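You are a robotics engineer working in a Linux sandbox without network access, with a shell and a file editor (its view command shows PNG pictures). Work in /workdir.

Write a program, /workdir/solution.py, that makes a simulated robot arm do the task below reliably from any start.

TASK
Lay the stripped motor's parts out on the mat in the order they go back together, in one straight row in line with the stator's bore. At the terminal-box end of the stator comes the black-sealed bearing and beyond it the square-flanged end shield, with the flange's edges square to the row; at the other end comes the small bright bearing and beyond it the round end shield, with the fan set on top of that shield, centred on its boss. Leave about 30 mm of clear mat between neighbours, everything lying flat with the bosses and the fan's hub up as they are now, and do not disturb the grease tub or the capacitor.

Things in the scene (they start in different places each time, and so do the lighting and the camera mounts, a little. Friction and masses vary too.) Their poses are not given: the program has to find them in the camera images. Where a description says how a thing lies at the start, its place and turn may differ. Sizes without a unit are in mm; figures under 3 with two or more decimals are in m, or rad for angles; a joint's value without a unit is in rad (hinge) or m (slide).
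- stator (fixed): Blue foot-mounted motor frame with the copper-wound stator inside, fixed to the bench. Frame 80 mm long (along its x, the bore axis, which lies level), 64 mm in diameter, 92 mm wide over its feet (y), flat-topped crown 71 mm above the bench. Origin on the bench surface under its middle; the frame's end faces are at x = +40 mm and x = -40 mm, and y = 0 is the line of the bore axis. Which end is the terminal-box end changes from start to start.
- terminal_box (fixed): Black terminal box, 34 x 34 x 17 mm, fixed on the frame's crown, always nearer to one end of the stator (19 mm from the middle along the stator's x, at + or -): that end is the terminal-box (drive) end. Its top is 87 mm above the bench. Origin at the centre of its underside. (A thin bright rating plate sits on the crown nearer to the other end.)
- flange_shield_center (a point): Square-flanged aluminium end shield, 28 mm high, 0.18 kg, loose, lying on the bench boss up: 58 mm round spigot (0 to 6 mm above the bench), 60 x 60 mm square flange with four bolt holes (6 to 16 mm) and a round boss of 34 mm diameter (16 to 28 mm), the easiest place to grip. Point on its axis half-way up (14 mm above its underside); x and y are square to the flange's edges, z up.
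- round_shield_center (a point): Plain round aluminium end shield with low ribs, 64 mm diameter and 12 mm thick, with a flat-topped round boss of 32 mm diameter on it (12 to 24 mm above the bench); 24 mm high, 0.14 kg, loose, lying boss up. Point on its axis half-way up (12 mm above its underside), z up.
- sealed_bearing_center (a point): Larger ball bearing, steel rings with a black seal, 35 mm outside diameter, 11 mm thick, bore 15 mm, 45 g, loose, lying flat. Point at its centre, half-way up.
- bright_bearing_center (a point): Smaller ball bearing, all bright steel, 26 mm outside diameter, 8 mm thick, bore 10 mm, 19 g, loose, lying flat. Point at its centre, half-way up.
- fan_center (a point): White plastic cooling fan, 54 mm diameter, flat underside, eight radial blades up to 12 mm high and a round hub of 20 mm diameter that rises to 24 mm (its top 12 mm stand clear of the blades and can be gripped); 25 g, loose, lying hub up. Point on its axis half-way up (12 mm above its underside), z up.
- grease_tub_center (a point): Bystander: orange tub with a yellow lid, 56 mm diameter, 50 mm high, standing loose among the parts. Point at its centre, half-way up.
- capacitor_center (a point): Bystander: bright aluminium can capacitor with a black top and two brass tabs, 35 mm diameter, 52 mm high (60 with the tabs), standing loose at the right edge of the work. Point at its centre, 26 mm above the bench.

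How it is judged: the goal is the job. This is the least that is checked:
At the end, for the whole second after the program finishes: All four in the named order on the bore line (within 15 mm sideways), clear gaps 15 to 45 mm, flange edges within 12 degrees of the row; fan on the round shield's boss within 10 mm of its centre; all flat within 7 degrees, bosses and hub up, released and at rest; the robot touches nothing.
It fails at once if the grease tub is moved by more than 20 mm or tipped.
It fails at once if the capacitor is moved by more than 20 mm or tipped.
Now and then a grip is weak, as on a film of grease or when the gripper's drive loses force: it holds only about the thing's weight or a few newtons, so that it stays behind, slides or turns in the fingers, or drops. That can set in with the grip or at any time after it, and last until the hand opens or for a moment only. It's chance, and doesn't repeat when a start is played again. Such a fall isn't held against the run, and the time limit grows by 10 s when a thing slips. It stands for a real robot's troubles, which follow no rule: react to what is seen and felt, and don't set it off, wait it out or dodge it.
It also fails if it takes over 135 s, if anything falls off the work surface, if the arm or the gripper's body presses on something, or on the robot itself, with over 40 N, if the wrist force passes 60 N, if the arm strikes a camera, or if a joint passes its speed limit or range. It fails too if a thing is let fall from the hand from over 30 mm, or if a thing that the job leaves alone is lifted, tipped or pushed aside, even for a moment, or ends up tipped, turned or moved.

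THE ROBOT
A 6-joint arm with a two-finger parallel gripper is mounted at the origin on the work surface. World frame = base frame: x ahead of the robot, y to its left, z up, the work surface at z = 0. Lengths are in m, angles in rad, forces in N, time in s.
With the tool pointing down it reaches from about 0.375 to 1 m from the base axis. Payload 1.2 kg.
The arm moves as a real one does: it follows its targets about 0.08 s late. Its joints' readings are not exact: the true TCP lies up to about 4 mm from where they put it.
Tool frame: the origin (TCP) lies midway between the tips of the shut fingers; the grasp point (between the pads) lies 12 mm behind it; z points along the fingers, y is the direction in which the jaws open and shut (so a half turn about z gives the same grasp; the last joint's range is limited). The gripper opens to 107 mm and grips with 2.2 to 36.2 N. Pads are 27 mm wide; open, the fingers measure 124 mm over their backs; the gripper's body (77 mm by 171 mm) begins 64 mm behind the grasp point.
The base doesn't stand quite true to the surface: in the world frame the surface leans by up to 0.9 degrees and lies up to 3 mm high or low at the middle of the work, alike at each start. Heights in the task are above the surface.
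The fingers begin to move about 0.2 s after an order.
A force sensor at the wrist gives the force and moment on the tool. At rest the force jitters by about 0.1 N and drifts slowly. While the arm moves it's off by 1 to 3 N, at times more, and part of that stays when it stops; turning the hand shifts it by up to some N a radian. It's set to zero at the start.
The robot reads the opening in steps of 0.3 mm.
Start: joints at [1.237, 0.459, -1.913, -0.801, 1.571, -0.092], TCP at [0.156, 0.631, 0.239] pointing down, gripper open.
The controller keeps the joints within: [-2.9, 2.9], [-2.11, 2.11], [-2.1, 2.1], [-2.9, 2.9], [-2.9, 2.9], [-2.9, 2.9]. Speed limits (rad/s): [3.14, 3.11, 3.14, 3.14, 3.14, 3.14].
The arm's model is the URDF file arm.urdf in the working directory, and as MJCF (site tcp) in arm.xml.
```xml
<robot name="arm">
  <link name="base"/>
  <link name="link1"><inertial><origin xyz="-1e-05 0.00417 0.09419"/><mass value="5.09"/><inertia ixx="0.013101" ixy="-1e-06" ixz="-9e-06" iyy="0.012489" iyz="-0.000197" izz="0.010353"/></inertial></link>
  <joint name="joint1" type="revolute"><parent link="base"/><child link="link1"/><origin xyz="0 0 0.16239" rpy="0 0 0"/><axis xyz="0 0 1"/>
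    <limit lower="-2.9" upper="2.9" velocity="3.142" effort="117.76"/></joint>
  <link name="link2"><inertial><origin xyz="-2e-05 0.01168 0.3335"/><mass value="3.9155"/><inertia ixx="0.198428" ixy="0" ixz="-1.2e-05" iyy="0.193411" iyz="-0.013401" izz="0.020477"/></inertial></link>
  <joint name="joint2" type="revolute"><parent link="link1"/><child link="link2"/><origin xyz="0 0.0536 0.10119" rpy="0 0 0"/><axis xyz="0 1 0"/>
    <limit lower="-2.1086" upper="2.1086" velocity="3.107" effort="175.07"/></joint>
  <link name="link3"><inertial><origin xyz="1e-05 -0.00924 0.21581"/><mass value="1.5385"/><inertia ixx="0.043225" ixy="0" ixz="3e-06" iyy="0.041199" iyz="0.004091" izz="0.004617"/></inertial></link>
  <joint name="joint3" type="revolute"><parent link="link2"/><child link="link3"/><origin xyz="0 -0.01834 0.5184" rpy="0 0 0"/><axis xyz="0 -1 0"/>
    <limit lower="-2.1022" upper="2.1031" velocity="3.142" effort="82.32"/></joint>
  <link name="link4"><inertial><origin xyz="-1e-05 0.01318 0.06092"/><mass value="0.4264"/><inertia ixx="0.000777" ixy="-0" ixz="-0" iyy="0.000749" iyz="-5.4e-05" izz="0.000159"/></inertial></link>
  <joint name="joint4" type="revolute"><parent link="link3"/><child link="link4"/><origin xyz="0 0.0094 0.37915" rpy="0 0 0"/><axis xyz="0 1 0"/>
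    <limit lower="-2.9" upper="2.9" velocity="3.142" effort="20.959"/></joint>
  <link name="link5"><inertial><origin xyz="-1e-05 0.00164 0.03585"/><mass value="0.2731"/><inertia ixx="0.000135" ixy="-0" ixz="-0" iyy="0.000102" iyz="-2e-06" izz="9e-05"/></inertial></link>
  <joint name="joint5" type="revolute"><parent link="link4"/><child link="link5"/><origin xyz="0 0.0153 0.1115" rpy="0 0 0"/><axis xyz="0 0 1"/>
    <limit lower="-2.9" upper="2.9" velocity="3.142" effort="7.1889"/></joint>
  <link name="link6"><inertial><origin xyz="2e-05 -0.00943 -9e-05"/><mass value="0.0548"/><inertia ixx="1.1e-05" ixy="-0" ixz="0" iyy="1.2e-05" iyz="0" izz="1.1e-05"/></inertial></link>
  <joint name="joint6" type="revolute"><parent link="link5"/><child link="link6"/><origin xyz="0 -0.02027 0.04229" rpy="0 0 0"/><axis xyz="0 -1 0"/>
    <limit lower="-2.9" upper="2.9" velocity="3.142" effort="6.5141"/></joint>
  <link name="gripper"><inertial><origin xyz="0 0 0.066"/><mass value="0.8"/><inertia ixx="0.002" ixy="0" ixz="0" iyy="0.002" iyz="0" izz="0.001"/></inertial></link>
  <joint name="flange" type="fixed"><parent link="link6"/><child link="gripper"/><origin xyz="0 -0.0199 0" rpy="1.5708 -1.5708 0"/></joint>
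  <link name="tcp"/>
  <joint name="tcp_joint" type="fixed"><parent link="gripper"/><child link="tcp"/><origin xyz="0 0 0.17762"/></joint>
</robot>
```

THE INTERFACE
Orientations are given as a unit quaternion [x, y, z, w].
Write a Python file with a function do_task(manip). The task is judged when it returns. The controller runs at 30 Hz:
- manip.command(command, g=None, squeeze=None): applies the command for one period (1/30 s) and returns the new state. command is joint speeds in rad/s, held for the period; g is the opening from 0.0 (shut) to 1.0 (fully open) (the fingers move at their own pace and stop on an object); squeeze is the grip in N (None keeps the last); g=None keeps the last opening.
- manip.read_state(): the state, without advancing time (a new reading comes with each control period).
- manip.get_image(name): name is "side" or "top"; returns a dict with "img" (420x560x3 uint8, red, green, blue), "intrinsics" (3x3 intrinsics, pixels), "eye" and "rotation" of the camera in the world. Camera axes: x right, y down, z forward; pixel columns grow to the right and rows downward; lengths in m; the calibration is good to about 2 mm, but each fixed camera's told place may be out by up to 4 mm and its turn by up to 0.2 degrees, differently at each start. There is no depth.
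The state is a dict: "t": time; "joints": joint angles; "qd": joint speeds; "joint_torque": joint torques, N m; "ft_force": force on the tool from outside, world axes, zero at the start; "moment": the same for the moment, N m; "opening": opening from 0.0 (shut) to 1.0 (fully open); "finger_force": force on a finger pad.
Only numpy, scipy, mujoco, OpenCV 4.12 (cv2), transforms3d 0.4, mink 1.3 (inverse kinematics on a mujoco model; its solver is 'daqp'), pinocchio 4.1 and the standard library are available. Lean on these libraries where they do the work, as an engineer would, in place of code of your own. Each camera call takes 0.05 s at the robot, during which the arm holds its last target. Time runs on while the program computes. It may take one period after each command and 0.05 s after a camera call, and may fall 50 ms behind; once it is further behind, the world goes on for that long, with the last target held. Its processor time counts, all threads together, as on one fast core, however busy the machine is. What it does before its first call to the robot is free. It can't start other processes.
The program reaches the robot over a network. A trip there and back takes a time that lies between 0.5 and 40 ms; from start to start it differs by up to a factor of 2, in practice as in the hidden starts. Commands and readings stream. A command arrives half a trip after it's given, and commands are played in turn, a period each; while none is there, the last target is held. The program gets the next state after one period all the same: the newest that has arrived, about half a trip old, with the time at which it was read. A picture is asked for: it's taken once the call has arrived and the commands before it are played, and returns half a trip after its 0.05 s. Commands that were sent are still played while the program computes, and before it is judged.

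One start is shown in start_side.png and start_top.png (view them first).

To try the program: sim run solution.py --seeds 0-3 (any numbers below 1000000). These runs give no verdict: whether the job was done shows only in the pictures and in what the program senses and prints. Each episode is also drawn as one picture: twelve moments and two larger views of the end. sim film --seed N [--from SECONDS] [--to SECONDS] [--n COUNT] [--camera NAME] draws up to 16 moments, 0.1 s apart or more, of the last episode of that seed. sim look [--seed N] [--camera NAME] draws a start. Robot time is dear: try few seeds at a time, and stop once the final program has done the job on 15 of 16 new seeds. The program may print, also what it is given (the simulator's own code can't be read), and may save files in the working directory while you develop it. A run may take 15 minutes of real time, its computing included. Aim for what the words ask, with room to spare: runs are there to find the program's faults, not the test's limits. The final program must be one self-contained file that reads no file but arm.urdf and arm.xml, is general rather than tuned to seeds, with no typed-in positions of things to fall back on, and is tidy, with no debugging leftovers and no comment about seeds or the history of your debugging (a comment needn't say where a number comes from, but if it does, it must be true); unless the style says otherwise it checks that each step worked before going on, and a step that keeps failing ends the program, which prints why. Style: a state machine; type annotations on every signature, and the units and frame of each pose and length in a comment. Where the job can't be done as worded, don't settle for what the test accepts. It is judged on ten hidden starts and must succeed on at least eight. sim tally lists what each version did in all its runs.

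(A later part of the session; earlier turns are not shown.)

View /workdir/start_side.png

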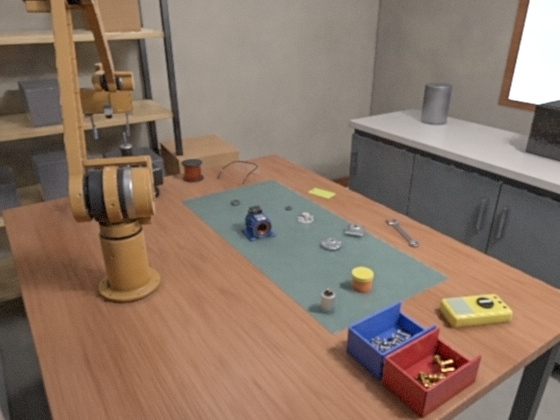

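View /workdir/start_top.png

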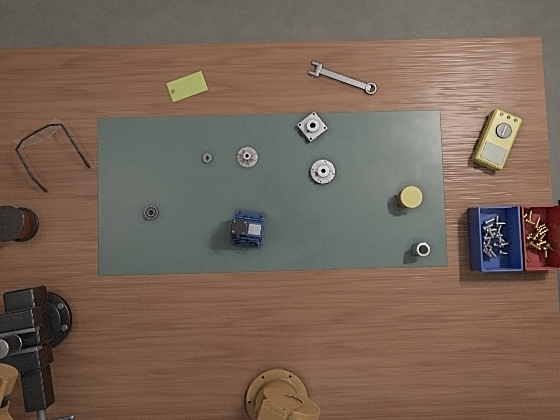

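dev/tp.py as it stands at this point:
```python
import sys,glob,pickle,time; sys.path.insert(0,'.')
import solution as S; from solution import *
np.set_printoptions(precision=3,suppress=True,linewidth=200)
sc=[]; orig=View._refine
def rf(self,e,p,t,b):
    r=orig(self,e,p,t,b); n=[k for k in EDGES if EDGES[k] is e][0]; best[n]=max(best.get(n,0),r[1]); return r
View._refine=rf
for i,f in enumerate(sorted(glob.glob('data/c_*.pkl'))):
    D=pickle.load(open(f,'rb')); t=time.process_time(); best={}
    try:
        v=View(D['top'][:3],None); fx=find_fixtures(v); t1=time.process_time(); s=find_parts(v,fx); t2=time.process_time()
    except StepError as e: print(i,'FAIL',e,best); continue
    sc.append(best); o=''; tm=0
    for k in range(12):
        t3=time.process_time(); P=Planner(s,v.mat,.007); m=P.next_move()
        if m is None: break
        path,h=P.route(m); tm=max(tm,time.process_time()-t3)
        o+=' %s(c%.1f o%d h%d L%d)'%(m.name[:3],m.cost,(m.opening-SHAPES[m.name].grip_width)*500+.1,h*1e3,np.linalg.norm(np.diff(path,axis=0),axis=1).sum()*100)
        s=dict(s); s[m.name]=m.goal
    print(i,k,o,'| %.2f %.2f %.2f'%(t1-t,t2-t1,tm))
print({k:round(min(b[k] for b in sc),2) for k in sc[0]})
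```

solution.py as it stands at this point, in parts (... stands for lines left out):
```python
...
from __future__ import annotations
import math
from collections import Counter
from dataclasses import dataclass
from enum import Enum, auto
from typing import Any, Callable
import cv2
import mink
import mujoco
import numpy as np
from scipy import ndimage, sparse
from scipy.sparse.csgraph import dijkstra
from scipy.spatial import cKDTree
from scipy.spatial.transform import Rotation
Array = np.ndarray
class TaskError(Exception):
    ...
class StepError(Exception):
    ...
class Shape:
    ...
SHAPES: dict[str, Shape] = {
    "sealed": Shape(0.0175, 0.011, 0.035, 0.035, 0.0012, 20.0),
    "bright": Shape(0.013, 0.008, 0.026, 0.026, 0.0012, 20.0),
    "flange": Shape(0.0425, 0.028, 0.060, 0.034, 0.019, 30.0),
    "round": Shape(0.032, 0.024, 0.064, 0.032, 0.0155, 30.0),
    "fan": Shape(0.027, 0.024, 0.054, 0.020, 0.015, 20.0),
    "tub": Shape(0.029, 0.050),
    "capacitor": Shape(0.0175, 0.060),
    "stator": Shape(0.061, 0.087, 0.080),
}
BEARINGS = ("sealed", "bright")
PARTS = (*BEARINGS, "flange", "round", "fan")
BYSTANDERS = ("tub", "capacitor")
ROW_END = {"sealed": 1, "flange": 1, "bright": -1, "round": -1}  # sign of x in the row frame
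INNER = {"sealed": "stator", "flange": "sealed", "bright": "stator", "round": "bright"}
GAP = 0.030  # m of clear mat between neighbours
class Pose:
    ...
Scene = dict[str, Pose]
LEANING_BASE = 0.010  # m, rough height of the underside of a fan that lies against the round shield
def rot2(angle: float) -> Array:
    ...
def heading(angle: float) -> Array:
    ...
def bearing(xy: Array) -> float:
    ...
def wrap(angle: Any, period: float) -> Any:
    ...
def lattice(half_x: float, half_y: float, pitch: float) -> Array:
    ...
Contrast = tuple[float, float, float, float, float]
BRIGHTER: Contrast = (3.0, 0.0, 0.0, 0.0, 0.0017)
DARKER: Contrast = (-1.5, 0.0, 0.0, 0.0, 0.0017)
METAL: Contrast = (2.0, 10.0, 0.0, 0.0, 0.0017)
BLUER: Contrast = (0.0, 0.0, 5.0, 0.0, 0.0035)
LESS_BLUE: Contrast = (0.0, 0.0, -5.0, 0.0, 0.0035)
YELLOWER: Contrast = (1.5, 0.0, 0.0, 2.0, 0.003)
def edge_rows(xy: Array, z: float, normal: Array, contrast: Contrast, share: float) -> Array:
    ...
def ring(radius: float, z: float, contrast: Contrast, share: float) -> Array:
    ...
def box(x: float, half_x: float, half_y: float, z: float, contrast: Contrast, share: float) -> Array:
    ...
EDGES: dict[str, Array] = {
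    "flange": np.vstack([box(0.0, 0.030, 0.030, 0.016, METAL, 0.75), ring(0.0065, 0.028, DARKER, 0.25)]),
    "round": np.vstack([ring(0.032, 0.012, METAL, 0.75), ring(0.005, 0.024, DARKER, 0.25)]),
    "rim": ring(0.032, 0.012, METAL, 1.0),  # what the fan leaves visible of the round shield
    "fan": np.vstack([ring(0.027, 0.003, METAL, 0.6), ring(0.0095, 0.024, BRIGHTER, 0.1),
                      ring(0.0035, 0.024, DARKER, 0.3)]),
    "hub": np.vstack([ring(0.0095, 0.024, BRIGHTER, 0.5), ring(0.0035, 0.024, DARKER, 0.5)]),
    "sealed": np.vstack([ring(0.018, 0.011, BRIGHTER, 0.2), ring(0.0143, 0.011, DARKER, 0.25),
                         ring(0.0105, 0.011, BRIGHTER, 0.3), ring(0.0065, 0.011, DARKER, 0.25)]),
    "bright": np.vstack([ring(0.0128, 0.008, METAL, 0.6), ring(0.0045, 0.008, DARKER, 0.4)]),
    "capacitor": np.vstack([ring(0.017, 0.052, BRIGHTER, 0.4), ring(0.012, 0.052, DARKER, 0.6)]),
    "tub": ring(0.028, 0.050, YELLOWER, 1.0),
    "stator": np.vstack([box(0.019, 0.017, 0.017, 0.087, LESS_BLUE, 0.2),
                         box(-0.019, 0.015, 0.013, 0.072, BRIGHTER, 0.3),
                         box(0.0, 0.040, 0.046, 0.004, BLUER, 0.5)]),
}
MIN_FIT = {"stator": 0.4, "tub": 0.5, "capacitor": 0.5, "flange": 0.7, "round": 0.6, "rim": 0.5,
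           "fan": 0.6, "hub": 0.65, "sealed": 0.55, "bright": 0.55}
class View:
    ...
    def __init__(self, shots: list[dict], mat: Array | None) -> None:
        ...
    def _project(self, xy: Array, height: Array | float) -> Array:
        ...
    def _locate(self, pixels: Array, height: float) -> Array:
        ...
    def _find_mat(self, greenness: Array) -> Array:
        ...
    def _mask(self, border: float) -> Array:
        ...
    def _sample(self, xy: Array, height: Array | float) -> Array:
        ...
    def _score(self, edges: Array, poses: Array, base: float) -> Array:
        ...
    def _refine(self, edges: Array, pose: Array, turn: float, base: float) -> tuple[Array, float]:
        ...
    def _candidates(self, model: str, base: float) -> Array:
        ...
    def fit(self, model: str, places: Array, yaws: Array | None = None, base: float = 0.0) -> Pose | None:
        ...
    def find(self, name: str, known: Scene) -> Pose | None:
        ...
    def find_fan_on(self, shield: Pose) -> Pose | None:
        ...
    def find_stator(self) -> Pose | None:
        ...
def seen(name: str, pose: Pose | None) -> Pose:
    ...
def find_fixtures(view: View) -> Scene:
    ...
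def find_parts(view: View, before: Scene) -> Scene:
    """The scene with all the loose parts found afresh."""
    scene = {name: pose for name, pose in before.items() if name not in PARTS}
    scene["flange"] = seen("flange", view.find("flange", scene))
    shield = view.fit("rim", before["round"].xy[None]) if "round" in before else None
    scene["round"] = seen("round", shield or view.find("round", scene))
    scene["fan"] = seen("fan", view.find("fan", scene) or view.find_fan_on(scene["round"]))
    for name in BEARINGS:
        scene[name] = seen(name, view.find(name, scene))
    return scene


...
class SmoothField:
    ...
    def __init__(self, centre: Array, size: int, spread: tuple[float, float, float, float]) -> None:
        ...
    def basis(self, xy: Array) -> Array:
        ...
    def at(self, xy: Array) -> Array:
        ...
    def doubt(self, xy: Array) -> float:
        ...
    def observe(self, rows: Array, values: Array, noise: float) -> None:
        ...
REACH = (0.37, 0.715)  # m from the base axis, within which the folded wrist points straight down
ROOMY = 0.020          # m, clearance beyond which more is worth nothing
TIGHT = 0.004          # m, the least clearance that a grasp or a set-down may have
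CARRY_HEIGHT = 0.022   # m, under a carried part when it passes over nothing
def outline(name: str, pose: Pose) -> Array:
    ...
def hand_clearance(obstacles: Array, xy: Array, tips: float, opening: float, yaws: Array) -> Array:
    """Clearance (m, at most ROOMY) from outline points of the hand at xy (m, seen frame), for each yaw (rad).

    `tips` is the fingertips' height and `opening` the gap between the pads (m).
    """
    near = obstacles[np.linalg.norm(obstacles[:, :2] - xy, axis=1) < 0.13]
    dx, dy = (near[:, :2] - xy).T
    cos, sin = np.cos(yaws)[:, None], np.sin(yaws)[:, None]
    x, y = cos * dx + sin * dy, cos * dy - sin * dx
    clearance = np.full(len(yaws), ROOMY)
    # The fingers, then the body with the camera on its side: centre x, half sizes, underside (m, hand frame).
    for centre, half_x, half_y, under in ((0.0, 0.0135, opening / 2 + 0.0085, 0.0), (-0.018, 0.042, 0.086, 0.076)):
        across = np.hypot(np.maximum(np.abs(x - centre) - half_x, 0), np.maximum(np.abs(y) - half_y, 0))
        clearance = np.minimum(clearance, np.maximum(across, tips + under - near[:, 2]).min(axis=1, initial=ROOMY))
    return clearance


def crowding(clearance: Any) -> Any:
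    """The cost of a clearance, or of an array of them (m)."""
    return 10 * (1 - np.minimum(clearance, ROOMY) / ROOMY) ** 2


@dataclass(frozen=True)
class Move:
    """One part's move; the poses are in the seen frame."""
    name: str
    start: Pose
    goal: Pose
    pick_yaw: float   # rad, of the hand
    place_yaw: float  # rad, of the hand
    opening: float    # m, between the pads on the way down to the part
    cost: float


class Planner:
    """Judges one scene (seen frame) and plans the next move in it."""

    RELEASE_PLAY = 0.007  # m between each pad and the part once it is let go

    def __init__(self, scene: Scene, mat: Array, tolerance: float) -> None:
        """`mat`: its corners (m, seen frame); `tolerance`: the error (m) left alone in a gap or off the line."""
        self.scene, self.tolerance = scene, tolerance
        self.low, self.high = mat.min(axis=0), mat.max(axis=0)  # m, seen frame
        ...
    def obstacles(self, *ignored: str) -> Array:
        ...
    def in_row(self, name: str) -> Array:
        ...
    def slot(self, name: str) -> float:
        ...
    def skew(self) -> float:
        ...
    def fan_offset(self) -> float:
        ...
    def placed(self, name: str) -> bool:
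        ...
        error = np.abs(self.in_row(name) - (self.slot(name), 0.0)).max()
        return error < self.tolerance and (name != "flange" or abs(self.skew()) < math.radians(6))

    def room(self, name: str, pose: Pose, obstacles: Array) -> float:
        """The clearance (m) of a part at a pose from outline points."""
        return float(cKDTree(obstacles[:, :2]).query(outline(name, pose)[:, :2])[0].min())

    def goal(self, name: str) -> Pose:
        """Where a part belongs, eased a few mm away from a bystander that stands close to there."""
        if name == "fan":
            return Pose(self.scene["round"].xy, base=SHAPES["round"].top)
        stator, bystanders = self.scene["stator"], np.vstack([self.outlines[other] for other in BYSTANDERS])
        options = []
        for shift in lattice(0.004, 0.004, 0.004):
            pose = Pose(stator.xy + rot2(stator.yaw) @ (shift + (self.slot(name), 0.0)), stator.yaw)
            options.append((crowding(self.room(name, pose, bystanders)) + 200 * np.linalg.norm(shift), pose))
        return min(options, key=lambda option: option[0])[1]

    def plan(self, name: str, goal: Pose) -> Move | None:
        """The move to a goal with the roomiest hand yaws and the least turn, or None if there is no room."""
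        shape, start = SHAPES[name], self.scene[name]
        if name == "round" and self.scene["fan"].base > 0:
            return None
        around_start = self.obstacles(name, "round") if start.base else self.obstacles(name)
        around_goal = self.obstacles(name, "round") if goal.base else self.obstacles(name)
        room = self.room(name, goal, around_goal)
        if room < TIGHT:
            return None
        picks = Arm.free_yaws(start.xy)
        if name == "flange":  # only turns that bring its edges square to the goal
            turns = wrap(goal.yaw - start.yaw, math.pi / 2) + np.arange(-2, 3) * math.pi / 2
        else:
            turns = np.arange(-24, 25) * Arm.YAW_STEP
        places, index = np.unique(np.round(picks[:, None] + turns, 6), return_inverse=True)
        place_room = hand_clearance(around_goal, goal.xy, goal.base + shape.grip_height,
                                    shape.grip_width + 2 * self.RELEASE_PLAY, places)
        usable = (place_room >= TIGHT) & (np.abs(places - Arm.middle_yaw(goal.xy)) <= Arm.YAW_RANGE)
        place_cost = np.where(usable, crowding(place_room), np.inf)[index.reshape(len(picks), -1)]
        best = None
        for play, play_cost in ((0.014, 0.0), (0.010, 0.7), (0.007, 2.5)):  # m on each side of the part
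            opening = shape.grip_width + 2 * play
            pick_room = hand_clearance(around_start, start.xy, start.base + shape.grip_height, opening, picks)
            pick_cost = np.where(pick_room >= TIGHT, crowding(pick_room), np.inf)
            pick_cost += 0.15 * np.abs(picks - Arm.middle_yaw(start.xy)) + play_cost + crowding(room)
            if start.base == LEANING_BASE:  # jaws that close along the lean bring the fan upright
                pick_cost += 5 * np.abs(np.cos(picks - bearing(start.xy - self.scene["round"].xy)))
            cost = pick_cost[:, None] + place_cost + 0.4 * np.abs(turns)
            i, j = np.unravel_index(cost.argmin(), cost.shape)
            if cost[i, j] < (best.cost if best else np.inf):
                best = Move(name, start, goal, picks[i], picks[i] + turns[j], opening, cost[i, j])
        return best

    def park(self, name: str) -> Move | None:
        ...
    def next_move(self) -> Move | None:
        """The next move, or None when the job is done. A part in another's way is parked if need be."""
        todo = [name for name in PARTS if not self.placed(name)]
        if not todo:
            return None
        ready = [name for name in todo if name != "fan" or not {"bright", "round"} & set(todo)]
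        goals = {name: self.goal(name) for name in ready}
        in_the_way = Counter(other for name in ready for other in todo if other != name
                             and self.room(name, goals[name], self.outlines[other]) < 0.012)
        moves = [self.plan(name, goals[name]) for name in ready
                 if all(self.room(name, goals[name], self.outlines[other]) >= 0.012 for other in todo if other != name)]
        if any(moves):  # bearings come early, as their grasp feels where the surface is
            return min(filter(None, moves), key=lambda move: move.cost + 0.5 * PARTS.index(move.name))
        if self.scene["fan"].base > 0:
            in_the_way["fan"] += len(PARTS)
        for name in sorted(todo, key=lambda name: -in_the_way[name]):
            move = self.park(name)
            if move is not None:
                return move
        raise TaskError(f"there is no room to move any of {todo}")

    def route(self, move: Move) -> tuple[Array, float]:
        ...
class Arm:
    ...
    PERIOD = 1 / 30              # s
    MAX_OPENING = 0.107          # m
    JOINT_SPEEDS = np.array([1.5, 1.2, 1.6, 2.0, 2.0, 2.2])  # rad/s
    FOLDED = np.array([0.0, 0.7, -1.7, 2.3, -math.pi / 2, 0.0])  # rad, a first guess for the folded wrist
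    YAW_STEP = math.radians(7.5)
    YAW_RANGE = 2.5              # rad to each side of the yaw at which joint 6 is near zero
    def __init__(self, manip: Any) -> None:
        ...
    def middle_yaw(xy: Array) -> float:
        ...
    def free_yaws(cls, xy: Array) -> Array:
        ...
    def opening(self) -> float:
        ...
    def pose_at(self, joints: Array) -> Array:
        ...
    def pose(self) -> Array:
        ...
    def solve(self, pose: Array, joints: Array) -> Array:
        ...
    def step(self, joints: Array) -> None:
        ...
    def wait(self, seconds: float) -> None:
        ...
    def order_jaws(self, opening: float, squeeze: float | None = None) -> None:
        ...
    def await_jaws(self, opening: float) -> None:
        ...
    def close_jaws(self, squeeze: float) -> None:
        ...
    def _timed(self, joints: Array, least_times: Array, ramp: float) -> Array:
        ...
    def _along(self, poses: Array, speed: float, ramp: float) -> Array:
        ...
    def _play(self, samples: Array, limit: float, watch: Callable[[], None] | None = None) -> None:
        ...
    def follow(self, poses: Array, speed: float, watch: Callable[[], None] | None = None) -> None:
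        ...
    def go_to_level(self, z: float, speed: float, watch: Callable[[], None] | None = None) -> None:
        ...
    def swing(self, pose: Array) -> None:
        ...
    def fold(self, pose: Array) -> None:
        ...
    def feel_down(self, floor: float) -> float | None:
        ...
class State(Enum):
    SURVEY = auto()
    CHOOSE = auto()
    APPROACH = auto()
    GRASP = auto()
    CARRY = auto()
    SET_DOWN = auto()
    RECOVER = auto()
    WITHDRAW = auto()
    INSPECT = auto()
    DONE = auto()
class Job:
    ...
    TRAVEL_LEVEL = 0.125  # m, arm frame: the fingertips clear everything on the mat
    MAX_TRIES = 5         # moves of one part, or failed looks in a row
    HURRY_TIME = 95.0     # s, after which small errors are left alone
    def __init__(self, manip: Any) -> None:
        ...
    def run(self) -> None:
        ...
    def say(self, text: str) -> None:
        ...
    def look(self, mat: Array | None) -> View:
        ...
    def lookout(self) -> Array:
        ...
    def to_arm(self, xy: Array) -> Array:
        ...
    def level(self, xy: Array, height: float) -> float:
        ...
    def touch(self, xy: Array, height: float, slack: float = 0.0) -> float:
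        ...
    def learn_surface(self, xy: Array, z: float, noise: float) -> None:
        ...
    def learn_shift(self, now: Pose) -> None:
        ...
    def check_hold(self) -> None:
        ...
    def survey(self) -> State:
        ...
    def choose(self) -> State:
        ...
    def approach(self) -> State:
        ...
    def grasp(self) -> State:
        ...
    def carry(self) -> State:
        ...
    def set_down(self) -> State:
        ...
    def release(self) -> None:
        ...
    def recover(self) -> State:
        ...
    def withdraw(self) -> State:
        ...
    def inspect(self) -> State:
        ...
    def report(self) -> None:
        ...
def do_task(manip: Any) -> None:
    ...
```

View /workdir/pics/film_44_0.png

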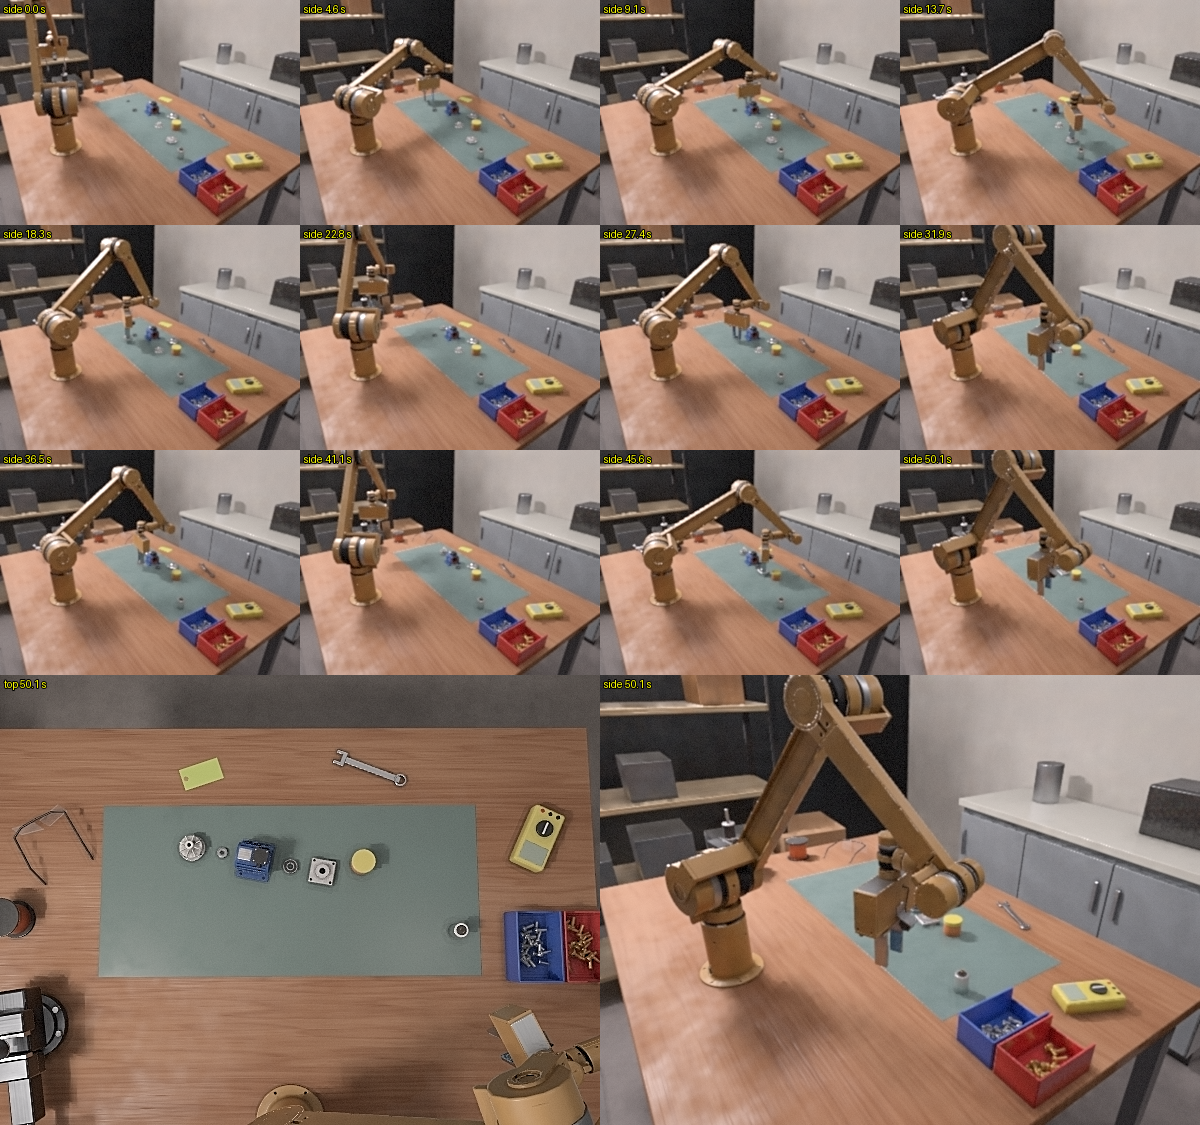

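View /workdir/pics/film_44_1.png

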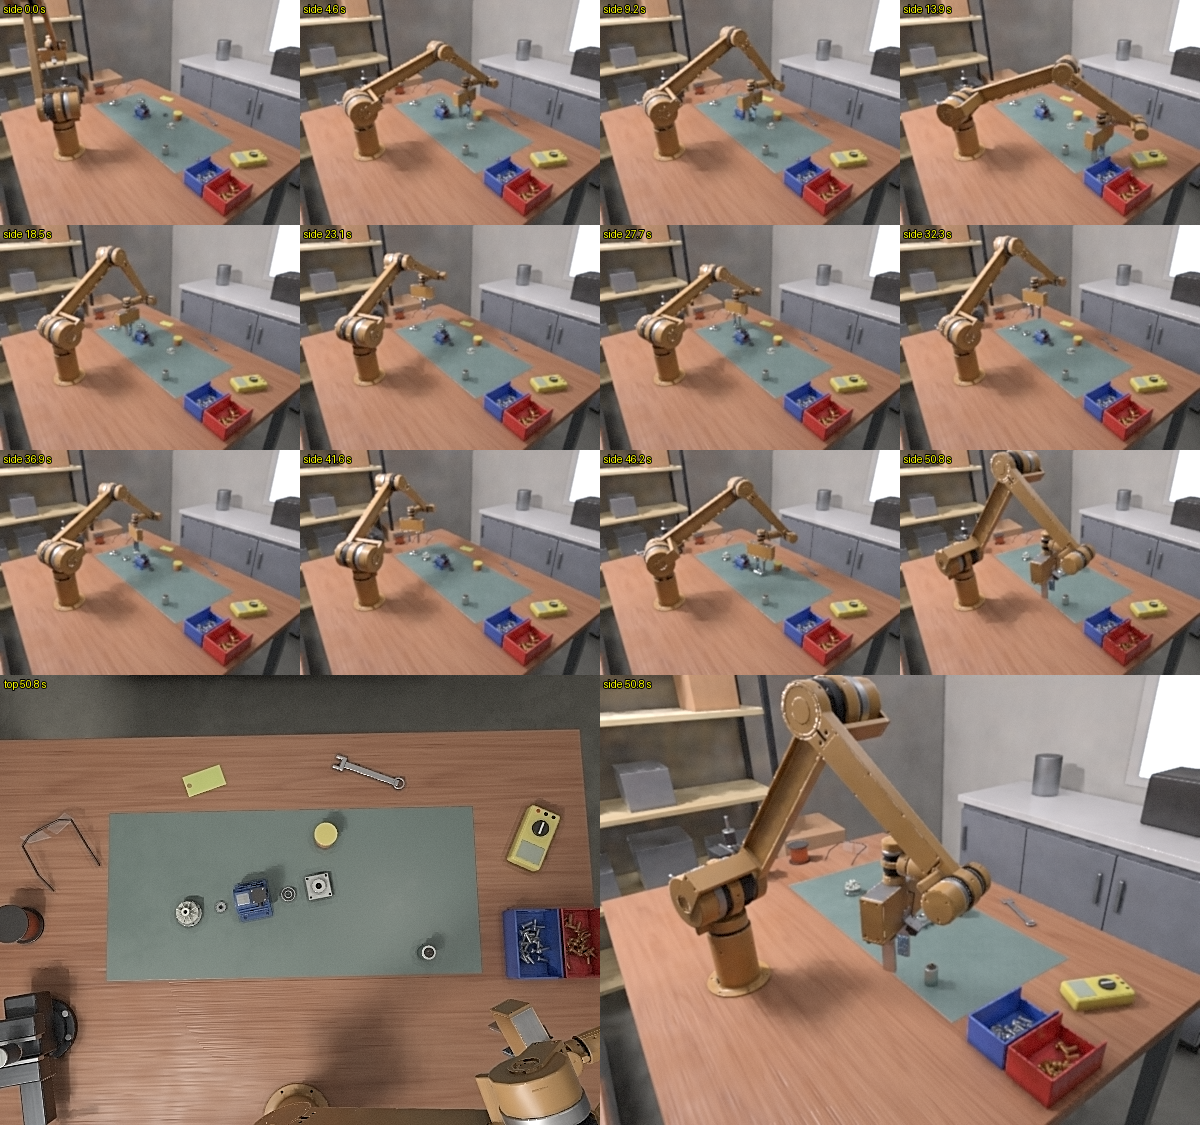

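```bash
cd /workdir; cat > dev/meas_tail.py <<'E'

def do_task(manip):
    j=Job(manip); j.survey(); a=j.arm; st=j.scene['stator']; u=heading(st.yaw); boxc=st.xy+.019*u
    a.order_jaws(0.0,10.0)
    yaw=lambda ang:wrap(ang-Arm.middle_yaw(boxc),2*math.pi)+Arm.middle_yaw(boxc)
    a.swing(np.array([*boxc,.125,yaw(st.yaw+math.pi/2)])); a.go_to_level(.1,.1); top=a.feel_down(.07); print('box top',top); a.go_to_level(.125,.2)
    for lbl,dist,ang,op in (('body end',.075,st.yaw+math.pi/2,0),('carrier',.062,st.yaw+math.pi/2,.05),('camera',.052,st.yaw+(0 if abs(yaw(st.yaw)-Arm.middle_yaw(boxc))<2.6 else 0),0)):
        a.order_jaws(op); xy=boxc+dist*u
        a.swing(np.array([*xy,.125,yaw(ang)])); a.go_to_level(.03,.1); z=a.feel_down(-.005); print(lbl,'contact z',z,'underside above tips',top-z); a.go_to_level(.125,.2)
E
cat solution.py dev/meas_tail.py > dev/meas.py; sim run dev/meas.py --seeds 1
cat > dev/t4.py <<'E'
import sys,glob,pickle,time; sys.path.insert(0,'.')
from solution import *
for f in sorted(glob.glob('data/c_*.pkl')):
    D=pickle.load(open(f,'rb')); v=View(D['top'][:3],None); s=find_fixtures(v); P=Planner(s,v.mat,.007)
    for n in BYSTANDERS:
        r=P.in_row(n)
        if abs(r[0])<.3 and abs(r[1])<.11: print(n,np.round(r*1e3))
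E
python dev/t4.py
```

```text
seed 1: ran (22.03 s, 0.24 s of it while the program computed)
  peaks (forces smoothed over 0.04 s; joint_speed as a share of its limit): {'wrist_N': 9.93, 'joint_speed': 0.69}
  printed:
    box top 0.09126687401640268
    body end contact z 0.0046679896486220285 underside above tips 0.08659888436778065
    carrier contact z 0.01229702564803814 underside above tips 0.07896984836836454
    camera contact z 0.0159433505502386 underside above tips 0.07532352346616408
seed 1 drawn, picture: /workdir/pics/film_45_1.png
1 run
tub [256.  37.]
tub [-225. -103.]
capacitor [-245.   91.]
capacitor [294.   5.]
tub [-259. -108.]
tub [-243.    0.]
capacitor [-281.   83.]
tub [106. -48.]
capacitor [293. -83.]
capacitor [ 288. -106.]
tub [236. -86.]
tub [-155.   70.]
capacitor [-269.   26.]
tub [110. -76.]
```

```bash
cd /workdir; python - <<'E'
s=open('solution.py').read()
def rep(a,b):
    global s
    assert s.count(a)==1,a
    s=s.replace(a,b)
rep('''    # The fingers, then the body with the camera on its side: centre x, half sizes, underside (m, hand frame).
    for centre, half_x, half_y, under in ((0.0, 0.0135, opening / 2 + 0.0085, 0.0), (-0.018, 0.042, 0.086, 0.076)):
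''','''    blocks = (  # centre x, half sizes in x and y, underside (m, hand frame)
        (0.0, 0.0135, opening / 2 + 0.0085, 0.0),  # fingers
        (0.0, 0.021, opening / 2 + 0.028, 0.078),  # their carriers
        (0.0, 0.024, 0.086, 0.091),                # body
        (-0.040, 0.020, 0.025, 0.075))             # camera on the body's side
    for centre, half_x, half_y, under in blocks:
''')
a=s.index("    def goal(self"); b=s.index("    def plan(self")
s=s[:a]+'''    def goal(self, name: str, shift: Array) -> Pose:
        """Where a part belongs, shifted a little (m, row frame)."""
        if name == "fan":
            return Pose(self.scene["round"].xy, base=SHAPES["round"].top)
        stator = self.scene["stator"]
        return Pose(stator.xy + rot2(stator.yaw) @ (shift + (self.slot(name), 0.0)), stator.yaw)

    def plan_home(self, name: str) -> Move | None:
        """A part's move into the row, eased a few mm away from a bystander that stands close to its place."""
        shifts = np.zeros((1, 2))  # m, row frame
        bystanders = np.vstack([self.outlines[other] for other in BYSTANDERS])
        if self.room(name, self.goal(name, shifts[0]), bystanders) < ROOMY:
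            shifts = lattice(0.004, 0.004, 0.004)
        moves = [(self.plan(name, self.goal(name, shift)), 200 * np.linalg.norm(shift)) for shift in shifts]
        return min(moves, key=lambda pair: pair[0].cost + pair[1] if pair[0] else np.inf)[0]

'''+s[b:]
a=s.index("        goals = {name: self.goal"); b=s.index("        raise TaskError(f\"there is no room")
s=s[:a]+'''        room = {(name, other): self.room(name, self.goal(name, np.zeros(2)), self.outlines[other])
                for name in ready for other in todo if other != name}  # m, from a part's place to a stray part
        blocked = {name for (name, _), clearance in room.items() if clearance < 0.012}
        moves = [self.plan_home(name) for name in ready if name not in blocked]
        if any(moves):  # bearings come early, as their grasp feels where the surface is
            return min(filter(None, moves), key=lambda move: move.cost + 0.5 * PARTS.index(move.name))
        in_the_way = [other for _, other in sorted(room, key=room.get) if room[_, other] < 0.04]
        for name in ["fan"] if self.scene["fan"].base > 0 and "round" in todo else in_the_way:
            move = self.park(name)
            if move is not None:
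                return move
'''+s[b:]
rep('''in_the_way = [other for _, other in sorted(room, key=room.get) if room[_, other] < 0.04]''','''in_the_way = [pair[1] for pair in sorted(room, key=room.get) if room[pair] < 0.04]''')
rep('''    scene["fan"] = seen("fan", view.find("fan", scene) or view.find_fan_on(scene["round"]))
''','''    fan = view.find("fan", scene)
    if fan is None or np.linalg.norm(fan.xy - scene["round"].xy) < 0.055:  # m, within which the two overlap
        fan = view.find_fan_on(scene["round"])
    scene["fan"] = seen("fan", fan)
''')
rep("RELEASE_PLAY = 0.007","RELEASE_PLAY = 0.006")
open('solution.py','w').write(s)
E
python dev/tp.py | awk '$2!=5 || NR==22 || NR==29 || NR==4'; cat solution.py dev/hook.py > dev/logged.py; time sim run dev/logged.py --seeds 2-9 | grep -v "mm off\|drawn"
```

```text
2 7  bri(c0.4 o14 h22 L17) sea(c6.4 o14 h22 L64) rou(c0.0 o14 h22 L8) fla(c0.0 o14 h22 L12) fan(c0.0 o14 h22 L7) rou(c0.0 o14 h22 L36) fan(c0.0 o14 h34 L12) | 0.40 0.17 0.02
3 5  sea(c0.3 o14 h22 L26) bri(c0.2 o14 h22 L18) rou(c0.0 o14 h22 L60) fan(c0.0 o14 h34 L45) fla(c0.2 o14 h22 L10) | 0.41 0.15 0.02
6 6  sea(c0.4 o14 h22 L50) bri(c0.4 o14 h22 L49) fla(c0.5 o14 h22 L25) fan(c0.0 o14 h22 L9) rou(c0.0 o14 h22 L38) fan(c0.0 o14 h34 L12) | 0.43 0.14 0.02
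21 5  rou(c0.0 o14 h22 L5) bri(c0.3 o14 h22 L33) fan(c0.0 o14 h34 L20) fla(c2.6 o14 h22 L70) sea(c9.8 o14 h60 L63) | 0.41 0.15 0.05
23 6  sea(c0.3 o14 h22 L50) fla(c0.1 o14 h22 L62) fan(c0.0 o14 h22 L9) bri(c0.4 o14 h22 L75) rou(c0.0 o14 h22 L11) fan(c0.0 o14 h34 L12) | 0.43 0.15 0.02
28 5  sea(c0.2 o14 h22 L24) bri(c0.3 o14 h22 L12) fla(c0.3 o14 h22 L53) rou(c1.3 o14 h22 L83) fan(c0.1 o14 h34 L84) | 0.39 0.17 0.04
{'stator': 0.57, 'tub': 0.75, 'capacitor': 0.82, 'flange': 0.9, 'round': 0.9, 'fan': 0.73, 'sealed': 0.8, 'bright': 0.77}
seed 2: ran (50.68 s, 0.25 s of it while the program computed)
  peaks (forces smoothed over 0.04 s; joint_speed as a share of its limit): {'wrist_N': 11.54, 'joint_speed': 0.69}
  printed:
       2.5 s  moving 'sealed' from [ 0.639 -0.131] to [ 0.452 -0.108]
             err [4.2 0.3] base 0.0 shift [ 3.9 -0.2] | z 5.8 exp 0.0+-3.6 | w 34.5 f 20.0 | z 4.8 exp 4.4+-2.1 |
      11.2 s  moving 'bright' from [0.537 0.289] to [0.48  0.061]
             err [ 0.7 -0.2] base 0.0 shift [ 4.2 -0.6] | z 3.4 exp 1.7+-4.4 | w 25.2 f 20.0 | z 3.9 exp 4.1+-0.6 |
      20.7 s  moving 'flange' from [ 0.61  -0.329] to [ 0.44  -0.184]
             err [-0.6 -0.1] base 0.0 shift [ 4.1 -1.1] w 33.1 f 30.0 | z 4.7 exp 5.0+-0.9 |
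      29.1 s  moving 'round' from [0.42  0.352] to [0.492 0.134]
             err [ 0.2 -1.1] base 0.0 shift [ 4.3 -1.6] w 31.1 f 30.0 | z 3.0 exp 3.7+-0.4 |
      37.8 s  moving 'fan' from [ 0.42  -0.438] to [0.492 0.133]
             err [ 2.2 -0.5] base 0.024 shift [ 4.7 -1.7] | z 7.8 exp 6.3+-1.8 | w 19.2 f 20.0 | z 3.2 exp 3.5+-0.4 |
      49.2 s  done: flange +0.3 degrees to the row, fan 2.3 mm from the boss's centre
    /workdir/data/r_4128954849.pkl [ 4.4  5.4 -5.9  7.3]
seed 3: ran (62.02 s, 0.23 s of it while the program computed)
  peaks (forces smoothed over 0.04 s; joint_speed as a share of its limit): {'wrist_N': 32.05, 'joint_speed': 0.69}
  printed:
       2.5 s  moving 'bright' from [ 0.698 -0.053] to [0.552 0.   ]
             err [ 0.6 -0.5] base 0.0 shift [ 0.5 -0.2] | z 5.5 exp 0.0+-3.6 | w 25.2 f 20.0 | z 3.5 exp 3.9+-1.6 |
      11.2 s  moving 'sealed' from [0.421 0.377] to [ 0.556 -0.17 ]
             err [-0.  -1.3] base 0.0 shift [ 0.5 -0.7] | z 2.9 exp 0.8+-4.4 | w 34.5 f 20.0 | z 5.0 exp 3.6+-1.4 |
      22.1 s  moving 'round' from [ 0.528 -0.246] to [ 0.442 -0.237]
             err [-2.2 -3.7] base 0.0 shift [ 0.  -4.9] w 31.1 f 30.0 | z 4.0 exp 4.0+-1.3 |
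      29.4 s  moving 'flange' from [ 0.622 -0.186] to [ 0.558 -0.249]
      34.4 s  SET_DOWN failed: the hand met something on its way
             err [2.6 4.9] base 0.0 shift [ 0.1 -4.9] w 33.1 f 30.0
      36.3 s  moving 'fan' from [0.583 0.133] to [0.542 0.193]
             err [ 0.7 -0.5] base 0.0 shift [ 0.7 -4.3] w 19.2 f 20.0 | z 3.4 exp 3.8+-0.4 |
      44.0 s  moving 'round' from [ 0.44  -0.241] to [0.55  0.075]
             err [ 1.1 -0.3] base 0.0 shift [ 0.8 -4.5] w 31.1 f 30.0 | z 1.8 exp 3.9+-0.4 |
      53.0 s  moving 'fan' from [0.542 0.192] to [0.551 0.075]
             err [-0.6  0.6] base 0.024 shift [ 0.8 -4.2] w 19.2 f 20.0 | z 3.5 exp 3.5+-0.4 |
      60.5 s  done: flange +4.9 degrees to the row, fan 0.6 mm from the boss's centre
    /workdir/data/r_4135723064.pkl [ 3.6  9.2 -3.2  9.9]
seed 4: ran (49.06 s, 0.24 s of it while the program computed)
  peaks (forces smoothed over 0.04 s; joint_speed as a share of its limit): {'wrist_N': 11.99, 'joint_speed': 0.7}
  printed:
       2.5 s  moving 'sealed' from [0.553 0.034] to [0.454 0.027]
             err [-2.8 -0.2] base 0.0 shift [-2.4  0.7] | z 4.6 exp 0.0+-3.0 | w 34.5 f 20.0 | z 3.9 exp 4.3+-1.3 |
      10.9 s  moving 'bright' from [0.398 0.309] to [0.481 0.196]
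             err [ 1.1 -0.6] base 0.0 shift [-1.8  0.3] | z 3.1 exp 4.5+-3.6 | w 25.2 f 20.0 | z 3.3 exp 3.8+-0.4 |
      20.1 s  moving 'flange' from [ 0.646 -0.162] to [ 0.441 -0.05 ]
             err [-0.7 -3.1] base 0.0 shift [-2.7 -2.8] w 33.1 f 30.0 | z 3.5 exp 4.1+-1.0 |
      28.6 s  moving 'round' from [0.623 0.177] to [0.493 0.269]
             err [ 1.3 -1.2] base 0.0 shift [-1.8 -3.8] w 31.1 f 30.0 | z 3.5 exp 3.7+-0.5 |
      36.5 s  moving 'fan' from [ 0.567 -0.314] to [0.495 0.268]
             err [ 3.2 -1.5] base 0.024 shift [-1.2 -3.7] | z 6.9 exp 4.8+-1.7 | w 19.2 f 20.0 | z 2.6 exp 3.6+-0.4 |
      47.5 s  done: flange -0.1 degrees to the row, fan 3.4 mm from the boss's centre
    /workdir/data/r_4126515055.pkl [ 4.4  4.9 -5.   6.3]
seed 5: ran (49.92 s, 0.26 s of it while the program computed)
  peaks (forces smoothed over 0.04 s; joint_speed as a share of its limit): {'wrist_N': 10.07, 'joint_speed': 0.7}
  printed:
       2.5 s  moving 'sealed' from [ 0.627 -0.114] to [0.539 0.089]
             err [-0.4 -0. ] base 0.0 shift [-0.4  0.1] | z 5.7 exp 0.0+-3.5 | w 34.5 f 20.0 | z 3.9 exp 3.5+-2.3 |
      12.5 s  moving 'bright' from [ 0.575 -0.085] to [ 0.524 -0.081]
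             err [-0.8  0.2] base 0.0 shift [-0.9  0.1] | z 5.3 exp 5.1+-0.6 | w 25.2 f 20.0 | z 4.7 exp 5.0+-0.7 |
      20.6 s  moving 'flange' from [0.533 0.332] to [0.546 0.166]
             err [ 1.2 -2.7] base 0.0 shift [-0.8 -2. ] | z 3.2 exp 2.2+-2.0 | w 33.1 f 30.0 | z 3.3 exp 3.9+-0.4 |
      30.4 s  moving 'round' from [ 0.434 -0.286] to [ 0.518 -0.156]
             err [ 1.  -1.3] base 0.0 shift [-1.4 -2.3] | z 6.5 exp 5.5+-1.7 | w 31.1 f 30.0 | z 5.1 exp 5.6+-0.3 |
      40.1 s  moving 'fan' from [ 0.688 -0.019] to [ 0.519 -0.157]
             err [-0.1  1.2] base 0.024 shift [-1.5 -1.7] w 19.2 f 20.0 | z 5.1 exp 5.5+-0.3 |
      48.4 s  done: flange +0.2 degrees to the row, fan 0.5 mm from the boss's centre
    /workdir/data/r_4125765458.pkl [ 4.5  3.7 -6.2  6. ]
seed 6: ran (52.9 s, 0.2 s of it while the program computed)
  peaks (forces smoothed over 0.04 s; joint_speed as a share of its limit): {'wrist_N': 9.93, 'joint_speed': 0.69}
  printed:
       2.5 s  moving 'sealed' from [ 0.644 -0.224] to [0.49 0.07]
             err [-1.5  0.8] base 0.0 shift [-1.5  0.3] | z 6.5 exp 0.0+-4.2 | w 34.5 f 20.0 | z 3.8 exp 2.1+-2.9 |
      12.6 s  moving 'bright' from [ 0.509 -0.34 ] to [ 0.481 -0.1  ]
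             err [-0.5  0.8] base 0.0 shift [-1.9 -0.1] | z 7.1 exp 6.9+-2.2 | w 25.2 f 20.0 | z 4.9 exp 5.0+-0.6 |
      21.8 s  moving 'flange' from [ 0.645 -0.081] to [0.495 0.148]
             err [-0.5 -4.2] base 0.0 shift [-2.  -3.6] w 33.1 f 30.0 | z 3.2 exp 3.0+-0.9 |
      31.4 s  moving 'round' from [0.496 0.336] to [ 0.477 -0.174]
             err [0.6 0.4] base 0.0 shift [-2.2 -3.9] | z 3.1 exp 1.8+-1.4 | w 31.1 f 30.0 | z 5.0 exp 5.4+-0.4 |
      41.7 s  moving 'fan' from [0.652 0.219] to [ 0.477 -0.174]
             err [-1.1  1.6] base 0.024 shift [-2.3 -3.2] w 19.2 f 20.0 | z 5.2 exp 5.3+-0.4 |
      51.4 s  done: flange +0.2 degrees to the row, fan 1.5 mm from the boss's centre
    /workdir/data/r_4150910772.pkl [ 4.3  4.1 -5.8  7. ]
seed 7: ran (53.05 s, 0.19 s of it while the program computed)
  peaks (forces smoothed over 0.04 s; joint_speed as a share of its limit): {'wrist_N': 11.08, 'joint_speed': 0.7}
  printed:
       2.5 s  moving 'sealed' from [0.456 0.249] to [ 0.456 -0.145]
             err [-1.9  0. ] base 0.0 shift [-1.9  0.1] | z 3.4 exp 0.0+-4.4 | w 34.5 f 20.0 | z 5.0 exp 0.8+-3.4 |
      12.4 s  moving 'bright' from [ 0.518 -0.299] to [0.477 0.024]
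             err [1.  0.9] base 0.0 shift [-1.3 -0.4] | z 6.8 exp 5.2+-1.4 | w 25.2 f 20.0 | z 4.0 exp 4.3+-0.6 |
      22.2 s  moving 'flange' from [0.61  0.323] to [ 0.447 -0.223]
             err [0.8 0.2] base 0.0 shift [-1.5 -1.2] | z 3.4 exp 3.0+-1.7 | w 33.1 f 30.0 | z 5.4 exp 5.8+-0.4 |
      34.0 s  moving 'round' from [ 0.663 -0.153] to [0.486 0.099]
             err [-0.7 -3. ] base 0.0 shift [-2.  -3.4] w 31.1 f 30.0 | z 3.3 exp 3.8+-0.4 |
      42.4 s  moving 'fan' from [ 0.575 -0.172] to [0.485 0.096]
             err [-0.7  0.2] base 0.024 shift [-2.1 -3.4] w 19.2 f 20.0 | z 3.3 exp 3.7+-0.4 |
      51.5 s  done: flange -0.3 degrees to the row, fan 0.5 mm from the boss's centre
    /workdir/data/r_4151745721.pkl [ 4.2  1.8 -5.6  7.8]
seed 8: ran (66.0 s, 0.19 s of it while the program computed)
  peaks (forces smoothed over 0.04 s; joint_speed as a share of its limit): {'wrist_N': 11.55, 'joint_speed': 0.7}
  printed:
       2.5 s  moving 'sealed' from [ 0.398 -0.336] to [0.512 0.075]
             err [0.2 0.3] base 0.0 shift [0.1 0. ] | z 6.9 exp 0.0+-5.4 | w 34.5 f 20.0 | z 3.0 exp 1.4+-3.0 |
      12.8 s  moving 'bright' from [0.609 0.294] to [ 0.531 -0.095]
             err [-0.7  0.4] base 0.0 shift [-0.3  0.1] | z 3.5 exp 0.8+-1.7 | w 25.2 f 20.0 | z 3.9 exp 4.6+-0.9 |
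      22.6 s  moving 'flange' from [0.385 0.38 ] to [0.504 0.153]
             err [ 1.1 -3.3] base 0.0 shift [ 0.4 -3.4] | z 2.9 exp 4.4+-2.3 | w 33.1 f 30.0 | z 3.5 exp 3.2+-0.4 |
      33.0 s  moving 'fan' from [ 0.532 -0.177] to [ 0.437 -0.171]
             err [-0.2 -0.5] base 0.0 shift [-0.3 -3.7] w 19.2 f 20.0 | z 4.5 exp 5.0+-0.4 |
      40.7 s  moving 'round' from [0.583 0.148] to [ 0.539 -0.169]
             err [-0.9 -0.2] base 0.0 shift [-0.6 -3.6] w 31.1 f 30.0 | z 4.6 exp 5.1+-0.4 |
      49.5 s  moving 'fan' from [ 0.437 -0.172] to [ 0.538 -0.169]
      53.5 s  CARRY failed: 'fan' slipped from the fingers
             err [-40.  -30.7] base 0.01 shift [-0.8 -3.6] w 19.2 f 20.0
      55.5 s  moving 'fan' from [ 0.498 -0.199] to [ 0.537 -0.169]
             err [ 1.6 -0.7] base 0.024 shift [-0.6 -3.6] w 19.2 f 19.5
      64.5 s  done: flange -0.1 degrees to the row, fan 3.9 mm from the boss's centre
    /workdir/data/r_4165623407.pkl [ 3.8  1.6 -5.5 10.8]
seed 9: ran (47.19 s, 0.23 s of it while the program computed)
  peaks (forces smoothed over 0.04 s; joint_speed as a share of its limit): {'wrist_N': 11.74, 'joint_speed': 0.7}
  printed:
       2.5 s  moving 'sealed' from [0.709 0.018] to [ 0.469 -0.04 ]
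             err [5.6 1.4] base 0.0 shift [5.2 0.3] | z 5.1 exp 0.0+-3.6 | w 34.5 f 20.0 | z 4.3 exp 2.7+-2.5 |
      11.5 s  moving 'bright' from [ 0.435 -0.277] to [ 0.489 -0.209]
             err [-1.8  1.4] base 0.0 shift [ 4.2 -0.8] | z 6.5 exp 4.2+-2.9 | w 25.2 f 20.0 | z 5.6 exp 6.0+-0.4 |
      19.3 s  moving 'flange' from [ 0.683 -0.185] to [0.459 0.038]
             err [0.4 0.2] base 0.0 shift [4.9 0.1] w 33.1 f 30.0 | z 4.2 exp 3.6+-1.0 |
      27.9 s  moving 'round' from [0.71  0.123] to [ 0.498 -0.283]
             err [-0.  -0.1] base 0.0 shift [ 3.8 -0.7] w 31.1 f 30.0 | z 5.9 exp 6.6+-0.5 |
      36.9 s  moving 'fan' from [0.623 0.119] to [ 0.498 -0.283]
             err [-1.2  0.6] base 0.024 shift [ 3.6 -0.4] w 19.2 f 20.0 | z 5.9 exp 6.4+-0.4 |
      45.7 s  done: flange -0.5 degrees to the row, fan 0.7 mm from the boss's centre
    /workdir/data/r_4161207631.pkl [ 4.6  2.6 -6.   1.4]
8 run

real	1m7.210s
user	0m0.026s
sys	0m0.012s
```

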